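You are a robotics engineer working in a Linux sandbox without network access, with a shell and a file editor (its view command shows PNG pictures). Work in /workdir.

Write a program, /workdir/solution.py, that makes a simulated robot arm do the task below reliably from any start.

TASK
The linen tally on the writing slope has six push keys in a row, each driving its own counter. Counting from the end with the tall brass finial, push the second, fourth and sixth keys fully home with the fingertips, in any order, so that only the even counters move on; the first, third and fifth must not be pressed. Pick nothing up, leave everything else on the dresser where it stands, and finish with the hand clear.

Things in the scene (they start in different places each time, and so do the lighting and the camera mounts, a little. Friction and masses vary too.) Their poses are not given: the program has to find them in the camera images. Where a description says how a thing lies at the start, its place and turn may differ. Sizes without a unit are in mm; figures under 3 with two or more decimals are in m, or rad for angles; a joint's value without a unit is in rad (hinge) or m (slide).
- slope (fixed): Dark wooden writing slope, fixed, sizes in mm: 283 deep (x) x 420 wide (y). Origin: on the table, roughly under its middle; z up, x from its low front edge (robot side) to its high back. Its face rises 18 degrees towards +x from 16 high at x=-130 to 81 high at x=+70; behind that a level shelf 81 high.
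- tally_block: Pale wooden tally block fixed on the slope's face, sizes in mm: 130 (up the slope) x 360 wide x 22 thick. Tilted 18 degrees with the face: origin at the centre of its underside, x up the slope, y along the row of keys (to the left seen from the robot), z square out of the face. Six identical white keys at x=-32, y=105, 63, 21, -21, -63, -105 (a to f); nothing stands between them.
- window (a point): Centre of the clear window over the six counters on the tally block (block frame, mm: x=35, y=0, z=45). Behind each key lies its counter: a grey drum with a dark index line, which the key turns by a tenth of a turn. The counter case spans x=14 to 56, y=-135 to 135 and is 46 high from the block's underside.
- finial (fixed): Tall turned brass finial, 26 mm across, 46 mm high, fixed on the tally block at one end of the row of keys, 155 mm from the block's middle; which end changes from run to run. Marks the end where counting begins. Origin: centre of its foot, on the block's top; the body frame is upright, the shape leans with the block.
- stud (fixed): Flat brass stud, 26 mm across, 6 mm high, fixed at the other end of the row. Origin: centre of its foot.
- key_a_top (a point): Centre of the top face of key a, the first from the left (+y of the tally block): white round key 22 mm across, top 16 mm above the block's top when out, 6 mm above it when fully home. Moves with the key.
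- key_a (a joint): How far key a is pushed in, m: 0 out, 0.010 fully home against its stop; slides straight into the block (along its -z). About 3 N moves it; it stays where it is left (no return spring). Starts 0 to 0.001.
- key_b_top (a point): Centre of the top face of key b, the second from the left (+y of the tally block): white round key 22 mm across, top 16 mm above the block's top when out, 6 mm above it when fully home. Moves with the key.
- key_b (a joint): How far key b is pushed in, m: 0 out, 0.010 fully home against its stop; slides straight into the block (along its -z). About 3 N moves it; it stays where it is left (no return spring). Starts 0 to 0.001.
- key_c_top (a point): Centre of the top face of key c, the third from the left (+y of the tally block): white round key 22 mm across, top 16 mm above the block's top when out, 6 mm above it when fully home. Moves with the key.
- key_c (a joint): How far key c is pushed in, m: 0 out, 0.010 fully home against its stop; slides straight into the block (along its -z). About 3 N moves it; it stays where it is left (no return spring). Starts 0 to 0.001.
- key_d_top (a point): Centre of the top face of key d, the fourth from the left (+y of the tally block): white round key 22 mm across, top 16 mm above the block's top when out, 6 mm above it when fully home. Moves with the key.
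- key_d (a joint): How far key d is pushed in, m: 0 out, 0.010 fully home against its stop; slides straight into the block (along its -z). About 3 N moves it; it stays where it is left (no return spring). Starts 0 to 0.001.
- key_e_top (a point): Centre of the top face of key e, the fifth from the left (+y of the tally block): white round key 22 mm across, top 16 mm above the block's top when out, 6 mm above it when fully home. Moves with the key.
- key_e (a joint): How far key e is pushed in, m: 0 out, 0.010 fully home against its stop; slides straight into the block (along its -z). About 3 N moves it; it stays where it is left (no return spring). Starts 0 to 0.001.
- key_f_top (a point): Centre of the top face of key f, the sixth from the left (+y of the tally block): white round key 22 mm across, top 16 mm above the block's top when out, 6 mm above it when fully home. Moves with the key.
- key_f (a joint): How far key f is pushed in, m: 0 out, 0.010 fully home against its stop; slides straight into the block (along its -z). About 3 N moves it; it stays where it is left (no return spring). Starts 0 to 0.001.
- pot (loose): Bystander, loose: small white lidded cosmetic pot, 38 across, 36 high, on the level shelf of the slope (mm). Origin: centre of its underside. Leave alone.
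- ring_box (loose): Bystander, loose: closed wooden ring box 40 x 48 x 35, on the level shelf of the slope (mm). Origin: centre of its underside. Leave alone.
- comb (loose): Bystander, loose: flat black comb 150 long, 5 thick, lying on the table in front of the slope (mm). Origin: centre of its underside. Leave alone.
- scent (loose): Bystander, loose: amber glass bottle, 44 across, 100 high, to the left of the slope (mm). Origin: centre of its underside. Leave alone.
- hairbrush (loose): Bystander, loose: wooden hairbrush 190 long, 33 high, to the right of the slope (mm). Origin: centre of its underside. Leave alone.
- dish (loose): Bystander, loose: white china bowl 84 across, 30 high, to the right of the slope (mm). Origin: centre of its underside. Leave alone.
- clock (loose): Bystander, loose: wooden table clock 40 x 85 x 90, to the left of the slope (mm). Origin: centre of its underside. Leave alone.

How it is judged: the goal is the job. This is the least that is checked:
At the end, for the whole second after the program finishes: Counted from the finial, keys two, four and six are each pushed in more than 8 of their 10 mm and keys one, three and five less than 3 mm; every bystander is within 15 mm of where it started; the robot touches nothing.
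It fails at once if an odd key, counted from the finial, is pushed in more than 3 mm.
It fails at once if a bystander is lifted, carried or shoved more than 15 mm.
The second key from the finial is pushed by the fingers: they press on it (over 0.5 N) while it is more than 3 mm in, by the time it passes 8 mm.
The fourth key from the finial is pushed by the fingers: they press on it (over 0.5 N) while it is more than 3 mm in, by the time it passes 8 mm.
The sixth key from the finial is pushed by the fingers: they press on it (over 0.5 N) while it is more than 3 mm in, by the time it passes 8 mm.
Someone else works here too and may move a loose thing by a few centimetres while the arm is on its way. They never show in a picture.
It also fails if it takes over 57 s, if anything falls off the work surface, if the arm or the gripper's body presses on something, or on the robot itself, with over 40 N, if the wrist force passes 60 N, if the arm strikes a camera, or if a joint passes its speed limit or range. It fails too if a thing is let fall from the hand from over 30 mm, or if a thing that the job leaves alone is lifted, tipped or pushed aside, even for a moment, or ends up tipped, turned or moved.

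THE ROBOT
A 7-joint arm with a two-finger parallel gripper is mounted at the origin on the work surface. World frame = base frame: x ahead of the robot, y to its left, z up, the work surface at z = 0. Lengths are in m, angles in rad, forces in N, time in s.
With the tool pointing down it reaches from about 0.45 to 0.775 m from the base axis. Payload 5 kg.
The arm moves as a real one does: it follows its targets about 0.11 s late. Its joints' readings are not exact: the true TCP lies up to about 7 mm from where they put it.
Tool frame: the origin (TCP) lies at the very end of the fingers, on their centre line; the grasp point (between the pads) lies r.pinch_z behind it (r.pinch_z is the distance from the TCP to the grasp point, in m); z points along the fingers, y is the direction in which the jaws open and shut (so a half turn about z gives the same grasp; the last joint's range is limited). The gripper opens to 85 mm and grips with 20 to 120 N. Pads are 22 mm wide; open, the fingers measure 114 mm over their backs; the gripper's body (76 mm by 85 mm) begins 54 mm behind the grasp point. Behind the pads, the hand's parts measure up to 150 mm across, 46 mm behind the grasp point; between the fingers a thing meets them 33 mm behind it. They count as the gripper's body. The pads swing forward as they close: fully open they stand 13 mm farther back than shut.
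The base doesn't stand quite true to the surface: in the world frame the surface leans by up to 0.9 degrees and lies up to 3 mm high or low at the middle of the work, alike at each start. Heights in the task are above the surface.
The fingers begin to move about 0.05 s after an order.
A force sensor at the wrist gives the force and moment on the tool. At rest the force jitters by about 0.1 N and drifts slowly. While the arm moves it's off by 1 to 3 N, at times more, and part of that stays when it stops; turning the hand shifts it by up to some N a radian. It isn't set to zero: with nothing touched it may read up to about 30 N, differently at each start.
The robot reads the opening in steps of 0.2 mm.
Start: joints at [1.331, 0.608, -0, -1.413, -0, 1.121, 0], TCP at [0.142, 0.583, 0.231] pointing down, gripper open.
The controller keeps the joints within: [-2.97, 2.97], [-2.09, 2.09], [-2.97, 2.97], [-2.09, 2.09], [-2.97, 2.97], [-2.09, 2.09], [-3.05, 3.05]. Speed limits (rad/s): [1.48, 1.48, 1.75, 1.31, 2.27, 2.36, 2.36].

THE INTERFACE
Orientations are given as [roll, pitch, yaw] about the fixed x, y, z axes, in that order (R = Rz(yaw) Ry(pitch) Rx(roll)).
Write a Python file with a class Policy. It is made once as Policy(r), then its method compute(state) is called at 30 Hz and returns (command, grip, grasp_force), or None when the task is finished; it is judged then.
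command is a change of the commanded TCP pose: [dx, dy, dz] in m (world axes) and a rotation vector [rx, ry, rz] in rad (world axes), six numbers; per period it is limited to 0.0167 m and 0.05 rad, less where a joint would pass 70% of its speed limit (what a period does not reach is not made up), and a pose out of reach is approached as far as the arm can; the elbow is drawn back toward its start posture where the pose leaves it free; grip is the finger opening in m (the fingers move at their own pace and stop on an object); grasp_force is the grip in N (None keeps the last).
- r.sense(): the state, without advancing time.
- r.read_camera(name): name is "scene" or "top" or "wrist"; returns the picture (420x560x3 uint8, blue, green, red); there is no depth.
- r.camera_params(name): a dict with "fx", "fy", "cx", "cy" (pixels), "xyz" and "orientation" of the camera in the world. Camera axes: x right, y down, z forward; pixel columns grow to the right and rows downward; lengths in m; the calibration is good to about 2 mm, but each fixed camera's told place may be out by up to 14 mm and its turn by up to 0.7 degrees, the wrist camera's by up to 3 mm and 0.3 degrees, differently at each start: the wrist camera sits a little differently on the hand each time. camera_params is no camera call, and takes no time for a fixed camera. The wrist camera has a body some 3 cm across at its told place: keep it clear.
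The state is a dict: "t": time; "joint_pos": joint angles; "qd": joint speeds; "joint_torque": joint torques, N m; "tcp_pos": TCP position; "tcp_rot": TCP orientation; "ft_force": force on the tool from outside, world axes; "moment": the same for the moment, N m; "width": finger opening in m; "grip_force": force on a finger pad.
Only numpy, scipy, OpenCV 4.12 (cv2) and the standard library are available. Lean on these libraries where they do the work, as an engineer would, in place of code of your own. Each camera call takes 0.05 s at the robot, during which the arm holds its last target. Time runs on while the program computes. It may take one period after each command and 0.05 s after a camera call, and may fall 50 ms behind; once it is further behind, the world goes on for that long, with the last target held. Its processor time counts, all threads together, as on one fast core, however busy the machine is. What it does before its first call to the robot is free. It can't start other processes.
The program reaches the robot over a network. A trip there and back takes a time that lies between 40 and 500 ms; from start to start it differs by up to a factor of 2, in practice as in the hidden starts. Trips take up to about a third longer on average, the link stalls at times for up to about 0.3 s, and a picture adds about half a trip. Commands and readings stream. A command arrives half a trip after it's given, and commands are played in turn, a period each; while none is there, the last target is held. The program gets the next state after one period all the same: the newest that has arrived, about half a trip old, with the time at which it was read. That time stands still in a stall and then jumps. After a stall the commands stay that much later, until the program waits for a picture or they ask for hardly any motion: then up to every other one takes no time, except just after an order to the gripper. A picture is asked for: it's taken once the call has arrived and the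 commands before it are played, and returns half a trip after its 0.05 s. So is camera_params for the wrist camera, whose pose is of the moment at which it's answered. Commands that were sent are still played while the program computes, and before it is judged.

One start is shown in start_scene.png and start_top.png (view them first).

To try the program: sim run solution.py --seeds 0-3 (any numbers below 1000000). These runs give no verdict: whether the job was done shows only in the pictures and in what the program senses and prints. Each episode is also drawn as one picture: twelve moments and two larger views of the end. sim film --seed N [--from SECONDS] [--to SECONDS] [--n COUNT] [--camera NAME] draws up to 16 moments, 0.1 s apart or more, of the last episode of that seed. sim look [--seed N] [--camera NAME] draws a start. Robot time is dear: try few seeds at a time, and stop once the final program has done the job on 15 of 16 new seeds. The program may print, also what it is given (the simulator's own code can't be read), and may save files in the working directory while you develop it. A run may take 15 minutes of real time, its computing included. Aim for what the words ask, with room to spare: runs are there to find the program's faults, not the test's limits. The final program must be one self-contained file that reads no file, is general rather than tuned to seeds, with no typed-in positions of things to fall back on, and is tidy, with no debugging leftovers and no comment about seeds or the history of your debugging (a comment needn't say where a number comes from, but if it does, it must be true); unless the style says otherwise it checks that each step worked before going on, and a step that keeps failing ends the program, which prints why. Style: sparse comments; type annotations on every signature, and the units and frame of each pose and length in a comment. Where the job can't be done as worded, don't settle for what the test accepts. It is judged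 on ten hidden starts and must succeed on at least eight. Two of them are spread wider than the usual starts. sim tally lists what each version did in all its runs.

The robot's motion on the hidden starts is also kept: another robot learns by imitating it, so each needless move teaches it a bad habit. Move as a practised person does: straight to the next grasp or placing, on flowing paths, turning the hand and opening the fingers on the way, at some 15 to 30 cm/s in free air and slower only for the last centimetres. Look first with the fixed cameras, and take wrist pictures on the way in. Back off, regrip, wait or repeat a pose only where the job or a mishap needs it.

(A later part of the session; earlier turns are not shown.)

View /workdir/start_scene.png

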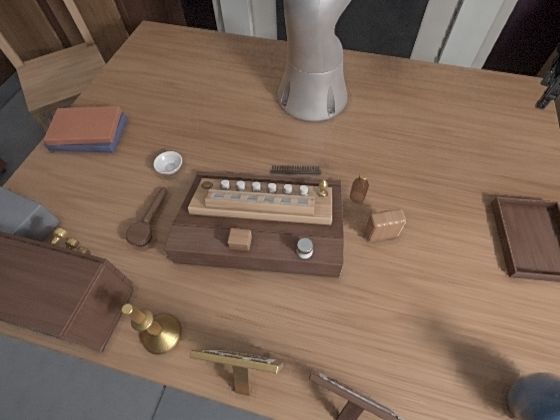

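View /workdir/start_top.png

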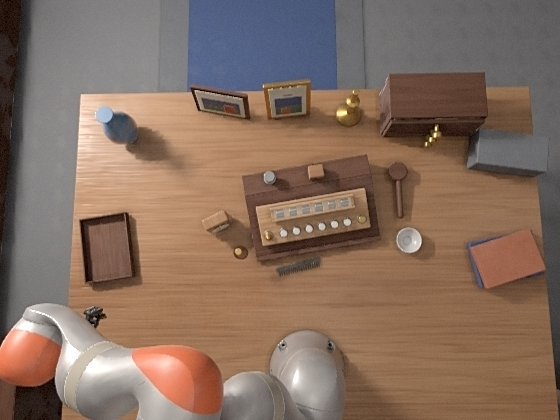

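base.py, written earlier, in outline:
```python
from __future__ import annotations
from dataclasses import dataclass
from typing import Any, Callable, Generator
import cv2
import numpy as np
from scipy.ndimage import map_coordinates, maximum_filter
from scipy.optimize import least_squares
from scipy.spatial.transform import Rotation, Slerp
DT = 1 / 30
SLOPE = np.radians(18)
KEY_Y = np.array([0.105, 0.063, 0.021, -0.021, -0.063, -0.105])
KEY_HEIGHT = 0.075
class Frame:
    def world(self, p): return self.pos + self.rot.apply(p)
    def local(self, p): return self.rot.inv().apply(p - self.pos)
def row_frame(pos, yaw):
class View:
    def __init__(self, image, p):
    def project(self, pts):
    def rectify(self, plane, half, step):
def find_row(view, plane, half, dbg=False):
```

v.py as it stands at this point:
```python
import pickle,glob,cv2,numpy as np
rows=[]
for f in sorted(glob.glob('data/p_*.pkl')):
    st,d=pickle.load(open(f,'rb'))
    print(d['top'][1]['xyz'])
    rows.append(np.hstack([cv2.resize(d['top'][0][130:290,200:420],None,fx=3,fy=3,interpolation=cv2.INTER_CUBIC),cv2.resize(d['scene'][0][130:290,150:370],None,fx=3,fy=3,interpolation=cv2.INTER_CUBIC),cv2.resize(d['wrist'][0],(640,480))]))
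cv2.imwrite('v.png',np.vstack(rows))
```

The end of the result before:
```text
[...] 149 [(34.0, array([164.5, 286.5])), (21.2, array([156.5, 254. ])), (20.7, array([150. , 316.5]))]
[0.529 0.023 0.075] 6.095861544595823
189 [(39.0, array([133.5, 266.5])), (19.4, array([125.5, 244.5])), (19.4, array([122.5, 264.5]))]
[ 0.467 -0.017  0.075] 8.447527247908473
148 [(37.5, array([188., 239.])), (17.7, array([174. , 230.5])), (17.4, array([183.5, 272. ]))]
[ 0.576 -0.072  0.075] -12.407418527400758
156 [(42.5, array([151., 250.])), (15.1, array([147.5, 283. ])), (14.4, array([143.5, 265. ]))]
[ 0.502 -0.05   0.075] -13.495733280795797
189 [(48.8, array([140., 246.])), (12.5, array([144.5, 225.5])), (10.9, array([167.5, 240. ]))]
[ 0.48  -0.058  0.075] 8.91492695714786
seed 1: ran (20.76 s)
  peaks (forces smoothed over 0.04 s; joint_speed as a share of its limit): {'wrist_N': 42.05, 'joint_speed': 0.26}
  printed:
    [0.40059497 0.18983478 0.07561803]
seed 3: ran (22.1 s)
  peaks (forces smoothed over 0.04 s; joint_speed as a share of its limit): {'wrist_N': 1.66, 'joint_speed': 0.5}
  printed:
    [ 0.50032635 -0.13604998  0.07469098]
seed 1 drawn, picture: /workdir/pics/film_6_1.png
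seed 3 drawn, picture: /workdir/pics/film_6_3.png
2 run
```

```bash
cd /workdir; cat > t3.py <<'E'
from base import *
import pickle,glob
rows=[]
for f in sorted(glob.glob('data/q_*.pkl')):
    log,d=pickle.load(open(f,'rb'))
    rows.append(np.hstack([d[k][0] for k in('w1','w2','w3')]))
    row=row_frame(*d['row']); n=row.rot.apply([0,0,1])
    for k in ('w1','w2','w3'): print([(s['t'],s['tcp_pos'].round(4)) for s in d[k+'_st']],d[k][1]['xyz'])
    for i,(st,p) in enumerate(log):
        if i%15==0 or (abs((st['ft_force']-log[0][0]['ft_force'])@n)>2 and i%3==0): print(i,round(st['t'],2),(row.local(p)*1e3).round(1),(row.local(st['tcp_pos'])*1e3).round(2),row.rot.inv().apply(st['ft_force']-log[0][0]['ft_force']).round(1),st['joint_pos'][3].round(2),st['width'])
cv2.imwrite('v.png',np.vstack(rows))
E
python3 t3.py
```

View /workdir/v.png

View /workdir/pics/film_6_3.png

```text
[(4.0917, array([0.3818, 0.2645, 0.205 ])), (4.3167, array([0.3818, 0.2645, 0.205 ]))] [0.45758128 0.30458874 0.34841124]
[(5.7083, array([0.3569, 0.2442, 0.1328])), (5.9333, array([0.3569, 0.2442, 0.1327]))] [0.4326461  0.28425174 0.27609465]
[(19.1167, array([0.4006, 0.1899, 0.2055])), (19.35, array([0.4006, 0.1898, 0.2056]))] [0.4763714  0.22989209 0.34902522]
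0 0.0 [-109.1  440.1  199.2] [-109.12  440.13  199.17] [0. 0. 0.] -1.41 0.085484
15 1.17 [-102.1  430.8  195.9] [-108.7   439.55  198.97] [-0.4  0.2 -0.1] -1.41 0.055384
30 1.67 [-67.4 381.3 179.8] [-94.36 420.28 192.3 ] [-1.1  1.7  0.1] -1.45 0.0
36 1.86 [-46.3 347.2 170. ] [-80.88 401.31 186.05] [0.3 1.3 2.3] -1.49 0.0
45 2.17 [-12.8 282.8 154. ] [-50.89 355.   172.12] [ 0.3  1.1 -1.2] -1.56 0.0
60 2.66 [ 26.7 166.1 133.2] [  2.12 247.54 146.66] [0.5 0.2 1.5] -1.7 0.0
75 3.16 [ 37.4  92.  124.9] [ 32.15 138.   129.59] [ 0.1 -1.1 -0. ] -1.81 0.0
90 3.67 [ 38.2  77.  123.6] [ 37.96  82.77 124.1 ] [-1.4  0.1 -0.1] -1.87 0.0
105 4.81 [13.3 69.8 93.7] [ 36.    76.38 120.96] [-0.1  0.8  1.3] -1.88 0.0
120 5.32 [-11.6  62.6  63.8] [4.000e-02 6.602e+01 7.765e+01] [-1.6  0.4  0.6] -1.98 0.0
135 6.44 [-11.6  62.8  39.8] [-11.52  62.69  61.63] [-0.8  0.6  0.9] -2.01 0.0
150 6.94 [-11.6  62.9  15.8] [-11.56  62.86  26.93] [-0.8  0.8  0.3] -2.0 0.0
165 7.43 [-11.6  62.9  15.8] [-11.57  62.91  15.77] [-1.1  0.2  0.7] -1.99 0.0
180 7.92 [-11.6  62.9  14.8] [-11.56  62.92  15.73] [-1.3  0.1  0.7] -1.99 0.0
195 8.43 [-11.6  62.9  13.3] [-11.57  62.93  14.32] [-1.   0.4  0.6] -1.99 0.0
210 8.94 [-11.6  62.9  11.8] [-11.57  62.94  12.79] [-1.3  0.4  0.7] -1.99 0.0
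225 9.43 [-11.6  63.   10.3] [-11.57  62.95  11.32] [-1.   0.4  0.6] -1.99 0.0
240 9.94 [-11.6  63.    8.8] [-11.57  62.95   9.79] [-1.2  0.4  0.7] -1.98 0.0
255 10.43 [-11.6  63.    7.3] [-11.57  62.96   8.31] [-0.8  0.2  0.8] -1.98 0.0
270 10.93 [-11.6  63.    5.8] [-11.56  62.96   6.84] [-0.6  0.2  0.3] -1.98 0.0
285 11.44 [-11.6  63.    4.3] [-11.57  62.98   5.29] [-0.8 -0.1  0.3] -1.98 0.0
300 11.93 [-11.6  63.    2.8] [-11.57  62.99   3.81] [-0.7 -0.1  0.3] -1.98 0.0
315 12.44 [-11.6  63.    1.3] [-11.57  63.     2.29] [-0.8 -0.1  0.6] -1.98 0.0
330 12.93 [-11.6  63.   -0.2] [-11.57  63.01   0.81] [-0.8  0.4  0.7] -1.98 0.0
333 13.04 [-11.6  63.   -0.5] [-11.57  63.01   0.49] [-0.8  0.3  2.2] -1.98 0.0
336 13.14 [-11.6  63.   -0.8] [-11.56  63.     0.22] [-0.7  0.2  3.8] -1.98 0.0
339 13.24 [-11.6  63.   -1.1] [-11.56  63.02  -0.07] [-0.6 -0.2  3.6] -1.98 0.0
342 13.34 [-11.6  63.   -1.4] [-11.57  63.02  -0.37] [-0.6  0.2  3.5] -1.98 0.0
345 13.43 [-11.6  63.   -1.7] [-11.56  63.02  -0.65] [-0.7  0.3  3.6] -1.98 0.0
348 13.54 [-11.6  63.   -2. ] [-11.56  63.03  -0.97] [-0.6  0.4  3.6] -1.98 0.0
351 13.64 [-11.6  63.   -2.3] [-11.56  63.03  -1.27] [-0.6  0.3  3.3] -1.98 0.0
354 13.73 [-11.6  63.   -2.6] [-11.56  63.03  -1.55] [-0.6  0.4  3.4] -1.98 -0.0
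357 13.82 [-11.6  63.   -2.9] [-11.55  63.04  -1.82] [-0.5  0.4  2.9] -1.98 -0.0
360 13.93 [-11.6  63.   -3.2] [-11.55  63.04  -2.15] [-0.7  0.6  3.2] -1.98 -0.0
363 14.04 [-11.6  63.   -3.5] [-11.55  63.05  -2.47] [-0.5  0.3  3.4] -1.98 -0.0
366 14.14 [-11.6  63.   -3.8] [-11.55  63.05  -2.77] [-0.7  0.6  3.3] -1.98 -0.0
369 14.24 [-11.6  63.   -4.1] [-11.55  63.05  -3.07] [-0.5  0.7  3.3] -1.98 -0.0
372 14.34 [-11.6  63.   -4.4] [-11.54  63.05  -3.37] [-0.7  0.7  3.4] -1.97 -0.0
375 14.43 [-11.6  63.   -4.7] [-11.54  63.06  -3.65] [-0.8  0.7  3. ] -1.97 -0.0
378 14.53 [-11.6  63.   -5. ] [-11.54  63.06  -3.95] [-0.8  0.7  3.2] -1.97 -0.0
381 14.62 [-11.6  63.   -5.3] [-11.54  63.06  -4.22] [-0.6  0.8  3. ] -1.97 -0.0
384 14.73 [-11.6  63.   -5.6] [-11.54  63.07  -4.55] [-0.7  0.9  3.3] -1.97 -0.0
387 14.83 [-11.6  63.   -5.9] [-11.54  63.07  -4.85] [-0.5  0.8  3.1] -1.97 -0.0
390 14.93 [-11.6  63.   -6.2] [-11.53  63.07  -5.15] [-0.7  0.9  3.2] -1.97 -0.0
393 15.04 [-11.6  63.   -6.5] [-11.52  63.04  -5.48] [-0.4  0.4  3.2] -1.97 -0.0
396 15.14 [-11.6  63.   -6.8] [-11.53  63.09  -5.77] [-0.6  0.4  3.4] -1.97 -0.0
399 15.23 [-11.6  63.1  -7.1] [-11.53  63.08  -6.05] [-0.7  0.7  3.3] -1.97 -0.0
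402 15.33 [-11.6  63.1  -7.4] [-11.52  63.07  -6.35] [-0.7  0.5  3. ] -1.97 -0.0
405 15.43 [-11.6  63.1  -7.7] [-11.52  63.09  -6.65] [-0.4  0.1  3.4] -1.97 0.0
408 15.53 [-11.6  63.1  -8. ] [-11.52  63.09  -6.95] [-0.6  0.7  3.1] -1.97 -0.0
411 15.64 [-11.6  63.1  -8.3] [-11.52  63.1   -7.27] [-0.8  0.5  3.1] -1.97 -0.0
414 15.73 [-11.6  63.1  -8.6] [-11.52  63.1   -7.55] [-0.7  0.8  2.9] -1.97 -0.0
417 15.83 [-11.6  63.1  -8.9] [-11.51  63.07  -7.85] [-0.7  0.4  3.1] -1.97 -0.0
420 15.94 [-11.6  63.1  -9.2] [-11.5   63.08  -8.17] [-0.5  0.2  3.2] -1.97 -0.0
423 16.03 [-11.6  63.1  -9.5] [-11.52  63.12  -8.45] [-1.1  0.5  3.3] -1.97 -0.0
426 16.13 [-11.6  63.1  -9.8] [-11.51  63.11  -8.75] [-1.1  0.6  3.3] -1.97 -0.0
429 16.23 [-11.6  63.1 -10.1] [-11.51  63.12  -9.04] [-0.7  0.8  6. ] -1.97 -0.0
432 16.33 [-11.6  63.1 -10.4] [-11.51  63.13  -9.26] [-0.3  0.4 13.6] -1.97 -0.0
435 16.43 [-11.6  63.1 -10.4] [-11.51  63.15  -9.44] [-0.1 -0.2 20.9] -1.97 -0.0
438 16.54 [-11.6  63.1 -10.4] [-11.51  63.16  -9.66] [ 0.  -0.6 31.1] -1.97 -0.0
441 16.64 [-11.6  63.1 -10.4] [-11.51  63.17  -9.83] [ 0.6 -1.  39.5] -1.97 0.0
444 16.73 [-11.6  63.1 -10.4] [-11.5   63.18  -9.88] [ 0.4 -1.3 42.2] -1.97 0.0
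447 16.83 [-11.6  63.1 -10.4] [-11.49  63.18  -9.89] [ 0.3 -1.3 42.4] -1.97 0.0
450 16.93 [-11.6  63.1 -10.4] [-11.48  63.14  -9.89] [ 0.6 -2.  42.4] -1.97 0.0
453 17.03 [-11.6  63.1 -10.4] [-11.48  63.13  -9.89] [ 0.7 -2.2 42.6] -1.97 0.0
456 17.13 [-11.6  63.1  -8.7] [-11.48  63.14  -9.89] [ 0.5 -2.1 42.6] -1.97 0.0
459 17.24 [-11.6  63.   -3.3] [-11.48  63.14  -9.89] [ 0.6 -2.  42.4] -1.97 0.0
462 17.33 [-11.6  63.    5.1] [-11.49  63.13  -9.86] [ 0.3 -2.  40.7] -1.97 0.0
465 17.44 [-11.6  62.9  14. ] [-11.52  63.15  -9.  ] [-1.   0.1  5.3] -1.97 -0.0
480 17.93 [-7.1 57.4 32.4] [-11.47  62.93  21.73] [-0.7  0.8  1. ] -1.99 0.0
495 18.44 [ 33.9   7.7 111.5] [ 4.36 43.59 54.41] [-1.1  1.2  0.5] -1.99 0.0
[(4.1, array([ 0.4662, -0.0321,  0.2069])), (4.3417, array([ 0.4662, -0.0321,  0.2069]))] [ 0.54804156 -0.00658138  0.35027747]
[(5.75, array([ 0.4331, -0.012 ,  0.1337])), (5.9917, array([ 0.4331, -0.0119,  0.1336]))] [0.51494987 0.01361298 0.27703305]
[(20.425, array([ 0.4668, -0.0731,  0.2064])), (20.6833, array([ 0.4668, -0.0731,  0.2066]))] [ 0.54864805 -0.04758636  0.34996405]
0 0.0 [-265.6  732.   251. ] [-265.64  731.97  251.  ] [0. 0. 0.] -1.41 0.085484
15 1.18 [-249.9  723.5  244.9] [-264.99  731.62  250.74] [-0.2  0.1 -0.2] -1.41 0.056588
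30 1.68 [-160.7  665.7  211.1] [-232.65  713.71  238.27] [-0.2  0.1  0.3] -1.44 0.0
45 2.17 [  5.4 473.2 149.1] [-114.38  626.97  193.84] [-1.6  2.1 -1.3] -1.51 0.0
57 2.58 [ 71.7 240.8 121. ] [  2.69 469.81 149.98] [ 1.  -0.4 -2.8] -1.6 0.0
60 2.67 [ 72.1 193.3 119.4] [ 19.45 427.68 143.33] [ 1.   1.  -3.2] -1.62 0.0
69 2.97 [ 58.5  95.6 120.4] [ 43.47 285.87 131.55] [ 1.1 -2.8 -2.2] -1.72 0.0
75 3.16 [ 48.7  61.9 122.2] [ 38.81 207.91 130.58] [-1.2 -1.3 -0.9] -1.78 0.0
90 3.67 [ 41.2  41.  123.6] [ 15.61 114.09 134.36] [-0.4 -1.4 -0.1] -1.85 0.0
105 4.83 [14.5 51.7 93.8] [ 10.33 105.88 132.9 ] [-0.   0.3 -0. ] -1.87 0.0
120 5.33 [-12.2  62.4  64. ] [-28.06 121.35  89.88] [-0.2 -0.3 -0.8] -1.98 0.0
135 6.49 [-12.2  62.7  40. ] [-41.11 126.63  73.44] [-0.1 -0.6  0.1] -2.01 0.0
150 6.99 [-12.2  62.9  16. ] [-41.16 126.91  39.11] [ 0.4 -0.8 -1.5] -1.99 0.0
165 7.49 [-12.2  62.9  16. ] [-41.17 127.01  27.35] [-0.3 -0.8 -0.4] -1.98 0.0
180 7.99 [-12.2  62.9  15. ] [-41.16 127.02  27.3 ] [-0.4 -0.7 -0.4] -1.98 0.0
195 8.49 [-12.2  62.9  13.5] [-41.17 127.03  25.89] [-0.5 -0.8 -0.7] -1.98 0.0
210 8.98 [-12.2  62.9  12. ] [-41.17 127.03  24.42] [-0.1 -0.6 -0.8] -1.98 0.0
225 9.49 [-12.2  62.9  10.5] [-41.17 127.05  22.89] [-0.5 -0.5 -0.4] -1.98 0.0
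240 9.99 [-12.2  62.9   9. ] [-41.17 127.07  21.39] [-0.4 -0.5 -0.5] -1.98 0.0
255 10.49 [-12.2  62.9   7.5] [-41.17 127.08  19.89] [-0.7 -0.6  0. ] -1.98 0.0
270 10.99 [-12.2  63.    6. ] [-41.17 127.1   18.39] [-0.3 -0.5 -0.3] -1.98 0.0
285 11.49 [-12.2  63.    4.5] [-41.17 127.11  16.89] [-0.6 -0.6 -0.5] -1.98 0.0
300 11.99 [-12.2  63.    3. ] [-41.17 127.12  15.39] [-0.4 -0.4 -0.8] -1.97 0.0
315 12.47 [-12.2  63.    1.5] [-41.17 127.14  13.94] [-0.5 -0.7 -0.6] -1.97 0.0
330 12.99 [-12.2  63.   -0. ] [-41.17 127.14  12.39] [-0.4 -0.3 -0.7] -1.97 0.0
345 13.49 [-12.2  63.   -1.5] [-41.17 127.16  10.94] [-0.2 -0.3 -0.7] -1.97 0.0
360 13.98 [-12.2  63.   -3. ] [-41.17 127.18   9.47] [-0.4 -0.3 -0.3] -1.97 0.0
375 14.49 [-12.2  63.   -4.5] [-41.17 127.19   7.94] [-0.2 -0.2 -0.6] -1.97 0.0
390 14.99 [-12.2  63.1  -6. ] [-41.17 127.2    6.44] [-0.6 -0.4 -0.5] -1.97 0.0
405 15.48 [-12.2  63.1  -7.5] [-41.17 127.21   4.97] [-0.3 -0.6 -0.5] -1.97 0.0
420 15.99 [-12.2  63.1  -9. ] [-41.17 127.23   3.44] [ 0.1 -0.8 -0.4] -1.96 0.0
435 16.49 [-12.2  63.1 -10.5] [-41.17 127.24   1.94] [-0.2 -0.8 -0.3] -1.96 0.0
450 16.99 [-12.2  63.1 -12. ] [-41.17 127.26   0.44] [-0.4 -0.6 -0.2] -1.96 0.0
465 17.48 [-12.2  63.1 -13.5] [-41.17 127.27  -1.01] [-0.2 -0.4 -0.3] -1.96 0.0
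480 17.99 [-12.2  63.1 -14. ] [-41.18 127.28  -2.53] [ 0.  -0.2 -0.3] -1.96 0.0
495 18.49 [-12.2  63.1 -10.6] [-41.17 127.28  -2.66] [ 0.1 -0.5 -0.2] -1.96 0.0
510 18.99 [-12.2  62.8  23.9] [-41.21 127.18  13.16] [-0.2 -0.2 -1. ] -1.97 0.0
525 19.49 [10.7 35.3 67.6] [-40.18 125.7   37.32] [-0.4 -0.4 -1.5] -1.99 0.0
540 19.99 [ 40.2   0.  123.6] [ -4.13  82.81 105.19] [-0.1 -0.7  0.2] -1.9 0.0
```

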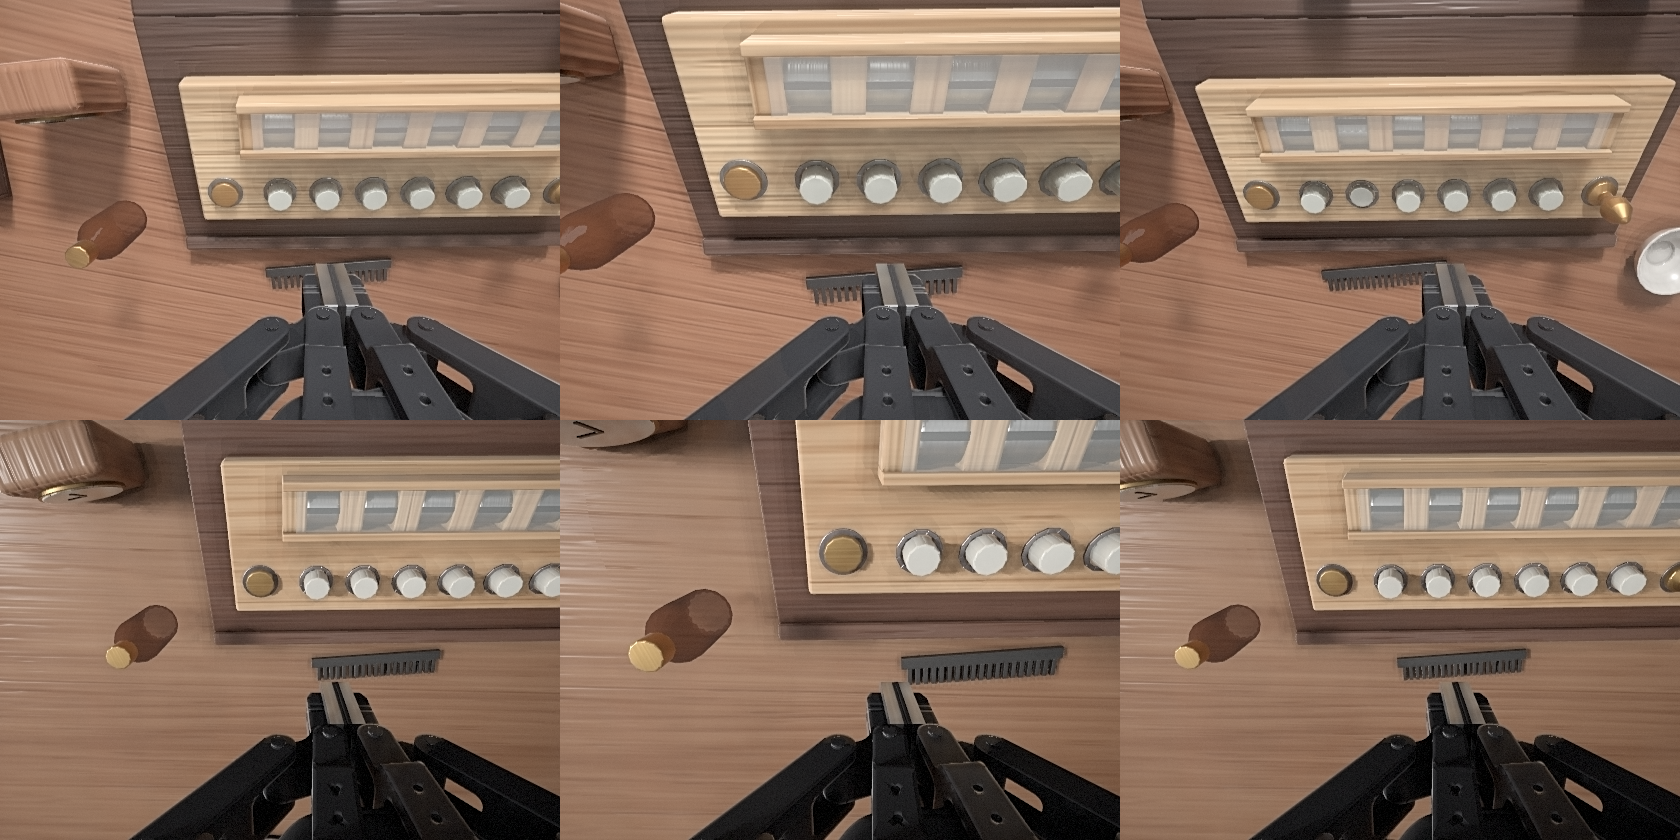

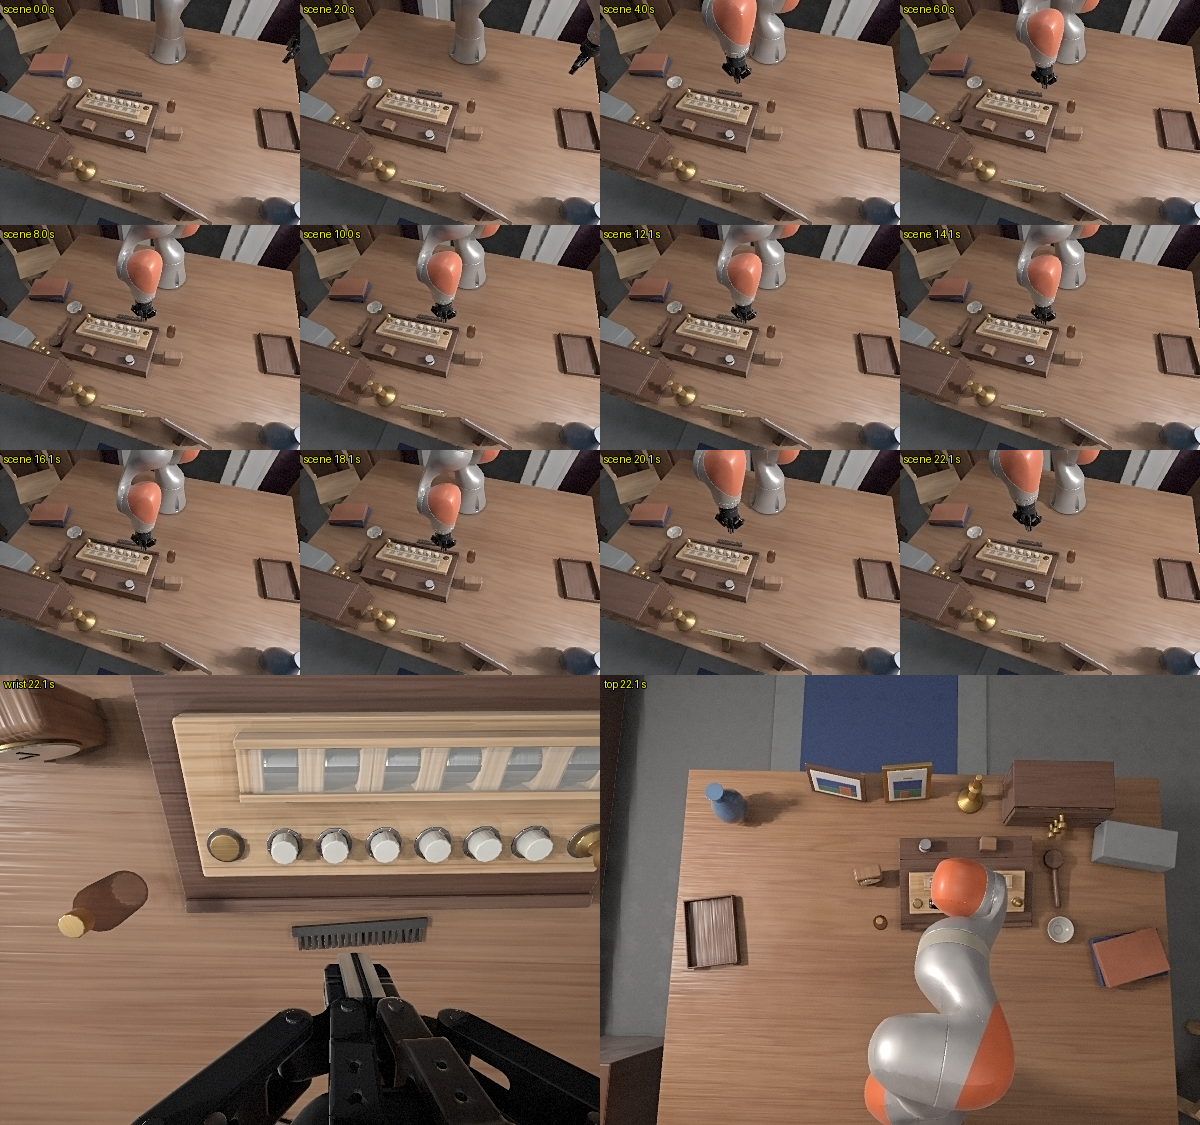

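```bash
cd /workdir; cat > solution.py <<'E'
"""Push the second, fourth and sixth tally keys, counted from the finial, with shut fingertips.

Lengths are in m, angles in rad, forces in N. Frames:
  world: the robot's base frame.
  row:   origin midway along the tops of the unpressed keys, x up the slope,
         y along the row to the left, z out of the slope's face.
  tool:  origin at the TCP, z along the fingers, y the way the jaws move.
"""
from __future__ import annotations

from dataclasses import dataclass
from typing import Any, Generator, Iterator

import cv2
import numpy as np
from scipy.interpolate import BPoly
from scipy.ndimage import map_coordinates, maximum_filter
from scipy.optimize import least_squares
from scipy.spatial.transform import Rotation, Slerp

DT = 1 / 30  # s
UP = np.array([0.0, 0.0, 1.0])

SLOPE = np.radians(18)
KEYS = np.array([[0.0, y, 0.0] for y in np.linspace(0.105, -0.105, 6)])  # m, row; a to f
KEY_RADIUS = 0.011  # m
KEY_TRAVEL = 0.0095  # m, from a key's mean start to its stop
KEY_HEIGHT = 0.075  # m, world z of the key tops, roughly
FINIAL_HEAD = np.array([0.0, 0.155, 0.016])  # m, row, if the finial is at the left end

SHOULDER = np.array([0.0, 0.0, 0.36])  # m, world
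WRIST = np.array([0.0, 0.0, -0.2993])  # m, tool
MIN_SPAN = 0.43  # m, shoulder to wrist with the elbow just short of its limit
TIP_EDGE = np.array([0.011, 0.0, 0.0])  # m, tool: the fingertips' leading edge
AIM = np.array([0.004, 0.0, 0.0])  # m, row: where that edge lands, from a key's centre
GRIP_FORCE = 25.0  # N

FREE_SPEED = 0.30  # m/s
ACCEL = 0.7  # m/s^2
PRESS_SPEED = 0.018  # m/s
CREEP_SPEED = 0.003  # m/s
CREEP_LEAD = 0.0007  # m of command ahead of the readings; bounds the force on the stiff stop
RUN_IN = 0.006  # m at steady speed before a key can be met
CAMERA_SLACK = 0.0045  # m, doubt in a stop's depth as seen
FELT_SLACK = 0.0025  # m, the same once another key's stop has been felt
TOUCH_FORCE = 1.3  # N
STOP_FORCE = 7.5  # N
TRIES = 3


class TaskError(Exception):
    """A step did not work."""


@dataclass
class Pose:
    pos: np.ndarray  # m, in the parent frame (world unless noted)
    rot: Rotation

    @staticmethod
    def from_rpy(pos: np.ndarray, rpy: np.ndarray | list[float]) -> Pose:
        return Pose(np.array(pos, float), Rotation.from_euler("xyz", rpy))

    def world(self, points: np.ndarray) -> np.ndarray:
        return self.pos + self.rot.apply(points)

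    def local(self, points: np.ndarray) -> np.ndarray:
        return self.rot.apply(points - self.pos, inverse=True)

    @property
    def yaw(self) -> float:
        return float(self.rot.as_euler("xyz")[2])


def row_pose(pos: np.ndarray, yaw: float) -> Pose:
    """The row frame with its origin at pos (m, world)."""
    return Pose.from_rpy(pos, [0.0, -SLOPE, yaw])


class View:
    """A picture and the pose (m, world) of the camera that took it."""

    def __init__(self, image: np.ndarray, params: dict[str, Any], pose: Pose | None = None) -> None:
        self.image = image
        self.pose = pose or Pose.from_rpy(params["xyz"], params["orientation"])
        self.matrix = np.array([[params["fx"], 0, params["cx"]], [0, params["fy"], params["cy"]], [0, 0, 1]])

    def project(self, points: np.ndarray) -> np.ndarray:
        """Pixels of points (m, world)."""
        rays = self.pose.local(points) @ self.matrix.T
        return rays[..., :2] / rays[..., 2:]

    def rectify(self, plane: Pose, half: np.ndarray, step: float) -> np.ndarray:
        """The picture laid on a frame's xy plane, rows along x; half size and pixel step in m."""
        axes = plane.rot.as_matrix() * step
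        corner = plane.world(np.append(-half, 0.0))
        to_world = np.column_stack([axes[:, 1], axes[:, 0], corner - self.pose.pos])
        homography = self.matrix @ self.pose.rot.inv().as_matrix() @ to_world
        rows, cols = np.rint(2 * half / step).astype(int) + 1
        return cv2.warpPerspective(self.image.astype(np.float32), homography, (cols, rows),
                                   flags=cv2.WARP_INVERSE_MAP | cv2.INTER_LINEAR,
                                   borderMode=cv2.BORDER_REPLICATE)


def find_row(view: View, plane: Pose, half: np.ndarray) -> Pose:
    """Row frame (m, world) from six evenly spaced white spots within half (m) of a plane's origin."""
    step = 0.002  # m per pixel
    white = view.rectify(plane, half, step).min(axis=2)
    spot = cv2.GaussianBlur(white, (0, 0), 0.005 / step) - cv2.GaussianBlur(white, (0, 0), 0.011 / step)
    peaks = np.argwhere((spot == maximum_filter(spot, 9)) & (spot > 5))
    gap = peaks[:, None] - peaks[None]
    scale = np.linalg.norm(gap, axis=2) * step / np.ptp(KEYS[:, 1])
    left, right = np.nonzero((np.abs(scale - 1) < 0.1) & (gap[..., 1] > 0.5 * np.abs(gap[..., 0])))
    rows = np.linspace(peaks[left], peaks[right], len(KEYS))
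    score = map_coordinates(spot, rows.transpose(2, 0, 1), order=1).min(axis=0)
    if score.size == 0 or score.max() < 12:
        raise TaskError("no row of six keys in the picture")
    keys = plane.world(np.column_stack([rows[:, score.argmax()] * step - half, np.zeros(len(KEYS))]))
    along = keys[0] - keys[-1]
    return row_pose(keys.mean(axis=0), np.arctan2(-along[0], along[1]))


def find_key_top(view: View, plane: Pose) -> np.ndarray:
    """Pixel at the centre of the key top that lies near a plane's origin.

    Only the rim away from the camera is matched: the near rim blends into the key's white side.
    """
    step, search, rim = 0.0005, 0.011, 0.0135  # m: pixel step, half sizes of search and template
    white = view.rectify(plane, np.full(2, search + rim), step).min(axis=2)
    count = round(rim / step)
    grid = np.mgrid[-count:count + 1, -count:count + 1] * step
    radius = np.hypot(*grid)
    far_side = np.tensordot(plane.local(view.pose.pos)[:2], grid, 1) < 0
    inside = (KEY_RADIUS - radius) / 0.001
    edge = inside * np.exp(-inside**2 / 2) * far_side / np.maximum(radius, step)
    match = cv2.matchTemplate(white, edge.astype(np.float32), cv2.TM_CCORR)
    centre = np.array(cv2.minMaxLoc(match)[3][::-1]) * step - search
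    return view.project(plane.world(np.append(centre, 0.0)))


def refine_row(view: View, rough: Pose, depths: np.ndarray) -> Pose:
    """Row frame (m, world) from a wrist picture; depths (m) is how far each key is in, NaN if unknown."""
    row = find_row(view, rough, np.array([0.05, 0.17]))
    tops = (KEYS - np.outer(depths, UP))[np.isfinite(depths)]  # m, row
    pixels = np.array([find_key_top(view, Pose(top, row.rot)) for top in row.world(tops)])
    fit = least_squares(lambda p: (view.project(row_pose(p[:3], p[3]).world(tops)) - pixels).ravel(),
                        np.append(row.pos, row.yaw), loss="soft_l1")
    if np.abs(fit.fun).max() > 3.0:
        raise TaskError("the keys in the wrist picture do not fit the row")
    return row_pose(fit.x[:3], fit.x[3])


def finial_evidence(view: View, row: Pose) -> float:
    """How much yellower the place of the finial's head is at the left end than at the right."""
    yellow = []
    for side in (1, -1):
        head = Pose(row.world(FINIAL_HEAD * [1, side, 1]), view.pose.rot)
        blue, green, red = view.rectify(head, np.full(2, 0.009), 0.001).transpose(2, 0, 1)
        tint = (2 * green - 1.3 * blue - 0.7 * red) / (blue + green + red + 60)
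        yellow.append(np.percentile(tint, 75))
    return float(yellow[0] - yellow[1])


def hand_rotation(row: Pose, keys: list[int]) -> Rotation:
    """Tool orientation (world), as square to the keys as the arm's inner reach allows."""
    span = KEYS[min(keys):max(keys) + 1]
    edge = row.world(np.vstack([span - 0.015 * UP, span + 0.035 * UP]) + AIM)  # m, world
    for tilt in np.arange(SLOPE, -0.4, -0.01):
        rot = Rotation.from_euler("xyz", [np.pi, -tilt, row.yaw])
        if np.linalg.norm(edge + rot.apply(WRIST - TIP_EDGE) - SHOULDER, axis=1).min() > MIN_SPAN:
            return rot
    raise TaskError("the keys are too near the base to reach")


def look_pose(row: Pose, rot: Rotation, y: float) -> Pose:
    """Tool pose (m, world) over y (m, row), just high enough to see every key."""
    height = 0.105 + 0.65 * y  # m
    return Pose(row.world(y * np.array([0, 1, 0])) - rot.apply(height * UP), rot)


def bezier(*controls: np.ndarray) -> np.ndarray:
    """Points along the curve with these control points (m, world)."""
    return BPoly(np.array(controls)[:, None], [0, 1])(np.linspace(0, 1, 120))


def swing(start: np.ndarray, end: np.ndarray) -> np.ndarray:
    """Points (m, world) along an arc about the base, which keeps outside the inner reach."""
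    polar = [[np.hypot(p[0], p[1]), np.arctan2(p[1], p[0]), p[2]] for p in (start, end)]
    radius, angle, z = np.linspace(*polar, 120).T
    return np.column_stack([radius * np.cos(angle), radius * np.sin(angle), z])


def follow(path: np.ndarray, start: Rotation, end: Rotation, end_speed: float = 0.0) -> Iterator[Pose]:
    """One tool pose per period along a path (m, world), from rest to end_speed (m/s)."""
    legs = np.diff(path, axis=0)
    length = np.maximum(np.linalg.norm(legs, axis=1), 1e-9)
    arc = np.append(0.0, np.cumsum(length))
    bend = np.linalg.norm(np.diff(legs / length[:, None], axis=0), axis=1) / length[1:]
    cap = np.concatenate([[0.0], np.minimum(FREE_SPEED**2, ACCEL / (bend + 1e-9)), [end_speed**2]])
    speed = np.sqrt((cap + 2 * ACCEL * np.abs(arc[:, None] - arc)).min(axis=1))
    time = np.append(0.0, np.cumsum(2 * length / (speed[:-1] + speed[1:])))
    reached = np.interp(np.linspace(0, time[-1], int(time[-1] / DT) + 2)[1:], time, arc)
    points = np.column_stack([np.interp(reached, arc, axis) for axis in path.T])
    turns = Slerp([0, arc[-1]], Rotation.concatenate([start, end]))(reached)
    return (Pose(point, turn) for point, turn in zip(points, turns))


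def first_touch(depth: np.ndarray, force: np.ndarray, earliest: float, latest: float) -> float | None:
    """Depth (m, along the key) of the clearest step up in force (N) between two depths, if any."""
    best, touch = TOUCH_FORCE, None
    for i in range(3, len(depth) - 2):
        if earliest < depth[i] < latest:
            rise = force[i:i + 3].mean() - force[i - 3:i].mean()
            if rise > best:
                best, touch = rise, (depth[i - 1] + depth[i]) / 2
    return touch


class Policy:
    def __init__(self, r: Any) -> None:
        self.robot = r
        self.state = r.sense()
        self.target = self.tool_pose()  # m, world: the sum of the commands sent
        self.wrist_params = r.camera_params("wrist")
        camera = Pose.from_rpy(self.wrist_params["xyz"], self.wrist_params["orientation"])
        self.mount = Pose(self.target.local(camera.pos), self.target.rot.inv() * camera.rot)  # m, tool
        self.depths = np.zeros(len(KEYS))  # m each key is in, NaN if in doubt
        self.script = self.run()

    def compute(self, state: dict[str, Any]) -> tuple[np.ndarray, float, float] | None:
        self.state = state
        pose = next(self.script, None)
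        if pose is None:
            return None
        command = np.append(pose.pos - self.target.pos, (pose.rot * self.target.rot.inv()).as_rotvec())
        self.target = pose
        return command, 0.0, GRIP_FORCE

    def tool_pose(self) -> Pose:
        """The tool's pose (m, world) as last read."""
        return Pose.from_rpy(self.state["tcp_pos"], self.state["tcp_rot"])

    def fixed_view(self, name: str) -> View:
        return View(self.robot.read_camera(name), self.robot.camera_params(name))

    def wrist_view(self) -> View:
        image = self.robot.read_camera("wrist")
        self.state = self.robot.sense()
        tool = self.tool_pose()
        return View(image, self.wrist_params, Pose(tool.world(self.mount.pos), tool.rot * self.mount.rot))

    def run(self) -> Iterator[Pose]:
        try:
            row, keys = self.survey()
            look = look_pose(row, hand_rotation(row, keys), KEYS[keys[0], 1])
            yield from follow(swing(self.target.pos, look.pos), self.target.rot, look.rot)
            row = yield from self.locate(row)
            yield from self.press_keys(row, keys)
        except TaskError as error:
            print(f"Stopped: {error}")
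        else:
            print("Keys two, four and six are home.")

    def survey(self) -> tuple[Pose, list[int]]:
        """The rough row frame (m, world) and the even keys, left to right, from the fixed cameras."""
        reach = Pose(np.array([0.55, 0.0, KEY_HEIGHT]), Rotation.identity())
        for _ in range(TRIES):
            try:
                above = find_row(self.fixed_view("top"), reach, np.array([0.35, 0.6]))
                scene = self.fixed_view("scene")
                across = find_row(scene, above, np.array([0.08, 0.2]))
                evidence = finial_evidence(scene, across)
                if abs(evidence) < 0.02:
                    raise TaskError("cannot tell the finial from the stud")
            except TaskError as error:
                problem = error
            else:
                row = row_pose((above.pos + across.pos) / 2, (above.yaw + across.yaw) / 2)
                return row, [1, 3, 5] if evidence > 0 else [0, 2, 4]
        raise problem

    def locate(self, rough: Pose) -> Generator[Pose, None, Pose]:
        """The row frame (m, world) from the wrist camera, looked for from mid-row if need be."""
        for attempt in range(TRIES):
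            if attempt:
                yield from self.move_to_look(rough, 0.02 - 0.02 * attempt, 0.02 * attempt)
            yield from [self.target] * 4
            view = self.wrist_view()
            if np.linalg.norm(self.state["tcp_pos"] - self.target.pos) > 0.002:
                yield from self.settle()
                view = self.wrist_view()
            try:
                return refine_row(view, rough, self.depths)
            except TaskError as error:
                problem = error
        raise problem

    def settle(self) -> Iterator[Pose]:
        """Let the arm come to rest and take its pose as the target, after a move fell short."""
        yield from [self.target] * 20
        self.target = self.tool_pose()

    def move_to_look(self, row: Pose, y: float, higher: float) -> Iterator[Pose]:
        """Rise to the view over y (m, row), raised by higher (m, world z)."""
        here, rot = self.target.pos, self.target.rot
        path = bezier(here, here + row.rot.apply(0.04 * UP), look_pose(row, rot, y).pos + higher * UP)
        yield from follow(path, rot, rot)

    def press_keys(self, row: Pose, keys: list[int]) -> Iterator[Pose]:
        """Press the keys in turn, looking again after a miss, and lift the hand clear."""
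        rot = hand_rotation(row, keys)
        home, slack = KEY_TRAVEL, CAMERA_SLACK  # m, along the key: the stop's expected depth
        for key in keys:
            for attempt in range(1, TRIES + 1):
                try:
                    home = yield from self.press(row, rot, key, home, slack)
                except TaskError as error:
                    self.depths[key] = np.nan
                    yield from self.move_to_look(row, 0.0, 0.0)
                    if attempt == TRIES:
                        raise TaskError(f"key {'abcdef'[key]}: {error}") from error
                    row = yield from self.locate(row)
                    home, slack = KEY_TRAVEL, CAMERA_SLACK
                else:
                    self.depths[key], slack = KEY_TRAVEL, FELT_SLACK
                    break
        here = self.target.pos
        lift = here + row.rot.apply(0.03 * UP)
        yield from follow(bezier(here, lift, lift + 0.06 * UP), rot, rot)

    def press(self, row: Pose, rot: Rotation, key: int, home: float, slack: float) -> Generator[Pose, None, float]:
        """Push a key to its stop, expected at depth home +- slack, and return the depth felt.

        Depths are in m along the row's -z, from the key's top as seen. The readings come too late
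        to halt a quick stroke at the stop, so it is ended by measure from the first touch, and the
        rest is crept.
        """
        out = row.rot.apply(UP)
        top = row.world(KEYS[key] + AIM) - rot.apply(TIP_EDGE)  # m, world: the TCP at depth 0
        earliest, latest = home - KEY_TRAVEL - slack, home - KEY_TRAVEL + slack
        sent = start = earliest - RUN_IN
        here, entry = self.target.pos, top - start * out
        lift = [here + 0.04 * out] if (here - top) @ out < 0.02 else []
        yield from follow(bezier(here, *lift, entry + 0.025 * out, entry), self.target.rot, rot, PRESS_SPEED)

        trace: dict[float, tuple[float, float]] = {}  # time: depth, force along the key
        for _ in range(round(8 / DT)):
            offset = top - self.state["tcp_pos"]
            if offset @ out > start - 0.002 and np.linalg.norm(np.cross(offset, out)) < 0.005:
                trace[self.state["t"]] = (offset @ out, self.state["ft_force"] @ out)
            quick_end, creep_end = home - slack, sent
            if trace:
                depth, force = np.array(list(trace.values())).T
                load = force[-1] - np.median(force[:6])
                if load > STOP_FORCE:
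                    if depth[-1] < home - slack:
                        raise TaskError("it stopped short of home")
                    return float(depth[-1])
                if depth[-1] > home + slack + 0.001:
                    raise TaskError("no stop where it should be")
                touch = first_touch(depth, force, earliest - 0.001, latest + 0.001)
                if touch is not None:
                    quick_end = touch + KEY_TRAVEL - 0.0002
                creep_end = depth[-1] + CREEP_LEAD
            quick = min(PRESS_SPEED * DT, (quick_end - sent) / 2)
            creep = min(CREEP_SPEED * DT, creep_end - sent)
            sent += max(quick, creep, 0.0)
            yield Pose(top - sent * out, rot)
        raise TaskError("the stroke did not finish")
E
mkdir -p looks; for s in $(seq 100 129); do for c in top scene; do p=$(sim look --seed $s --camera $c | sed 's/picture: //'); mv $p looks/${s}_$c.png; done; done
cat > t4.py <<'E'
from solution import *
import pickle,glob
st,d=pickle.load(open(sorted(glob.glob('data/p_*.pkl'))[2],'rb'))
reach = Pose(np.array([0.55, 0.0, KEY_HEIGHT]), Rotation.identity())
T=[]
for s in range(100,130):
    a=find_row(View(cv2.imread(f'looks/{s}_top.png'),d['top'][1]),reach,np.array([.35,.6]))
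    v=View(cv2.imread(f'looks/{s}_scene.png'),d['scene'][1])
    b=find_row(v,reach,np.array([.35,.6])); b=find_row(v,b,np.array([.08,.2]))
    e=finial_evidence(v,b); print(s,a.pos.round(3),round(a.yaw,2),(b.pos-a.pos).round(3),round(e,3))
    t=[]
    for side in(1,-1):
        w=v.rectify(Pose(b.world(FINIAL_HEAD*[1,side,1]),v.pose.rot),np.full(2,.04),.0005).transpose(1,0,2).astype(np.uint8).copy()
        cv2.rectangle(w,(62,62),(98,98),(255,0,0)); t.append(w)
    t=np.hstack(t); cv2.putText(t,f'{s} {e:.3f}',(5,15),0,.5,(0,255,0)); T.append(t)
cv2.imwrite('v.png',np.vstack([np.hstack(T[i:i+5]) for i in range(0,30,5)]))
log,d=pickle.load(open(sorted(glob.glob('data/q_*.pkl'))[0],'rb'))
for k,dep in(('w1',np.zeros(6)),('w3',np.array([0,.0095,0,0,0,0]))):
    r=refine_row(View(*d[k]),row_pose(*d['row']),dep); print(r.pos,r.yaw)
    for i in (333,429):
        s=log[i][0]; print(r.local(Pose.from_rpy(s['tcp_pos'],s['tcp_rot']).world(TIP_EDGE)))
D=np.linalg.norm(Pose.from_rpy(s['tcp_pos'],s['tcp_rot']).world(WRIST)-SHOULDER);print(np.arccos((D*D-.3364)/.336),s['joint_pos'])
E
python3 t4.py
```

View /workdir/v.png

```text
100 [0.466 0.099 0.075] -0.19 [ 0.022 -0.022  0.   ] 0.06
101 [0.606 0.054 0.075] 0.06 [-0.01   0.023 -0.   ] -0.033
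102 [0.472 0.114 0.075] -0.06 [-0.003 -0.024 -0.   ] -0.046
103 [ 0.505 -0.182  0.075] 0.22 [-0.01  -0.01  -0.001] 0.049
104 [0.595 0.188 0.075] -0.18 [-0.03  -0.011  0.   ] 0.042
105 [0.516 0.165 0.075] 0.0 [ 0.     0.029 -0.   ] -0.055
106 [ 0.465 -0.021  0.075] 0.03 [-0.018  0.013 -0.001] 0.051
107 [ 0.473 -0.03   0.075] 0.14 [-0.031 -0.007 -0.001] -0.059
108 [ 0.473 -0.078  0.075] -0.08 [ 0.016  0.034 -0.001] -0.037
109 [0.574 0.171 0.075] -0.09 [-0.013  0.003 -0.   ] 0.025
110 [0.582 0.092 0.075] 0.02 [0.007 0.027 0.   ] 0.041
111 [ 0.456 -0.042  0.075] 0.11 [ 0.     0.019 -0.001] 0.056
112 [0.571 0.107 0.075] -0.24 [-0.033  0.019  0.   ] 0.04
113 [ 0.504 -0.177  0.075] 0.08 [ 0.02   0.041 -0.   ] -0.036
114 [ 0.549 -0.009  0.075] 0.1 [-0.021  0.012 -0.001] 0.045
115 [ 0.486 -0.018  0.075] 0.19 [-0.     0.003 -0.001] -0.038
116 [0.493 0.107 0.075] 0.27 [-0.006 -0.011 -0.001] -0.037
117 [ 0.451 -0.048  0.075] -0.05 [ 0.022  0.02  -0.   ] -0.035
118 [0.542 0.059 0.075] -0.09 [-0.017  0.037 -0.   ] -0.034
119 [0.522 0.158 0.075] -0.15 [-0.013  0.043 -0.001] 0.049
120 [ 0.472 -0.099  0.075] 0.11 [-0.006  0.005  0.   ] 0.047
121 [ 0.437 -0.099  0.075] 0.07 [ 0.012  0.02  -0.001] -0.041
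122 [ 0.539 -0.087  0.075] -0.1 [-0.012  0.029  0.   ] 0.051
123 [ 0.519 -0.024  0.075] -0.14 [ 0.015 -0.01  -0.001] -0.032
124 [0.557 0.133 0.075] 0.14 [-0.009  0.038 -0.   ] 0.037
125 [0.582 0.04  0.075] -0.11 [-0.007  0.029 -0.   ] -0.031
126 [0.49  0.139 0.075] 0.27 [-0.034  0.021 -0.   ] 0.041
127 [ 0.454 -0.067  0.075] 0.21 [ 0.044  0.001 -0.001] 0.045
128 [ 0.501 -0.085  0.075] -0.03 [-0.039  0.014  0.   ] 0.039
129 [ 0.471 -0.193  0.075] 0.24 [ 0.014  0.031 -0.   ] -0.046
[0.39951842 0.18708208 0.07221169] 0.22998374663640414
[ 0.00202927  0.06544277 -0.00034293]
[ 0.0020897   0.0655255  -0.00987519]
[0.39974374 0.18710505 0.07510854] 0.23242932543503197
[ 0.00107274  0.06546714 -0.00307807]
[ 0.00113336  0.06554252 -0.01261039]
1.9702067159333538 [ 0.60911203  0.61637977 -0.03254858 -1.97020493  0.0357585   0.55542578
  0.33034356]
```

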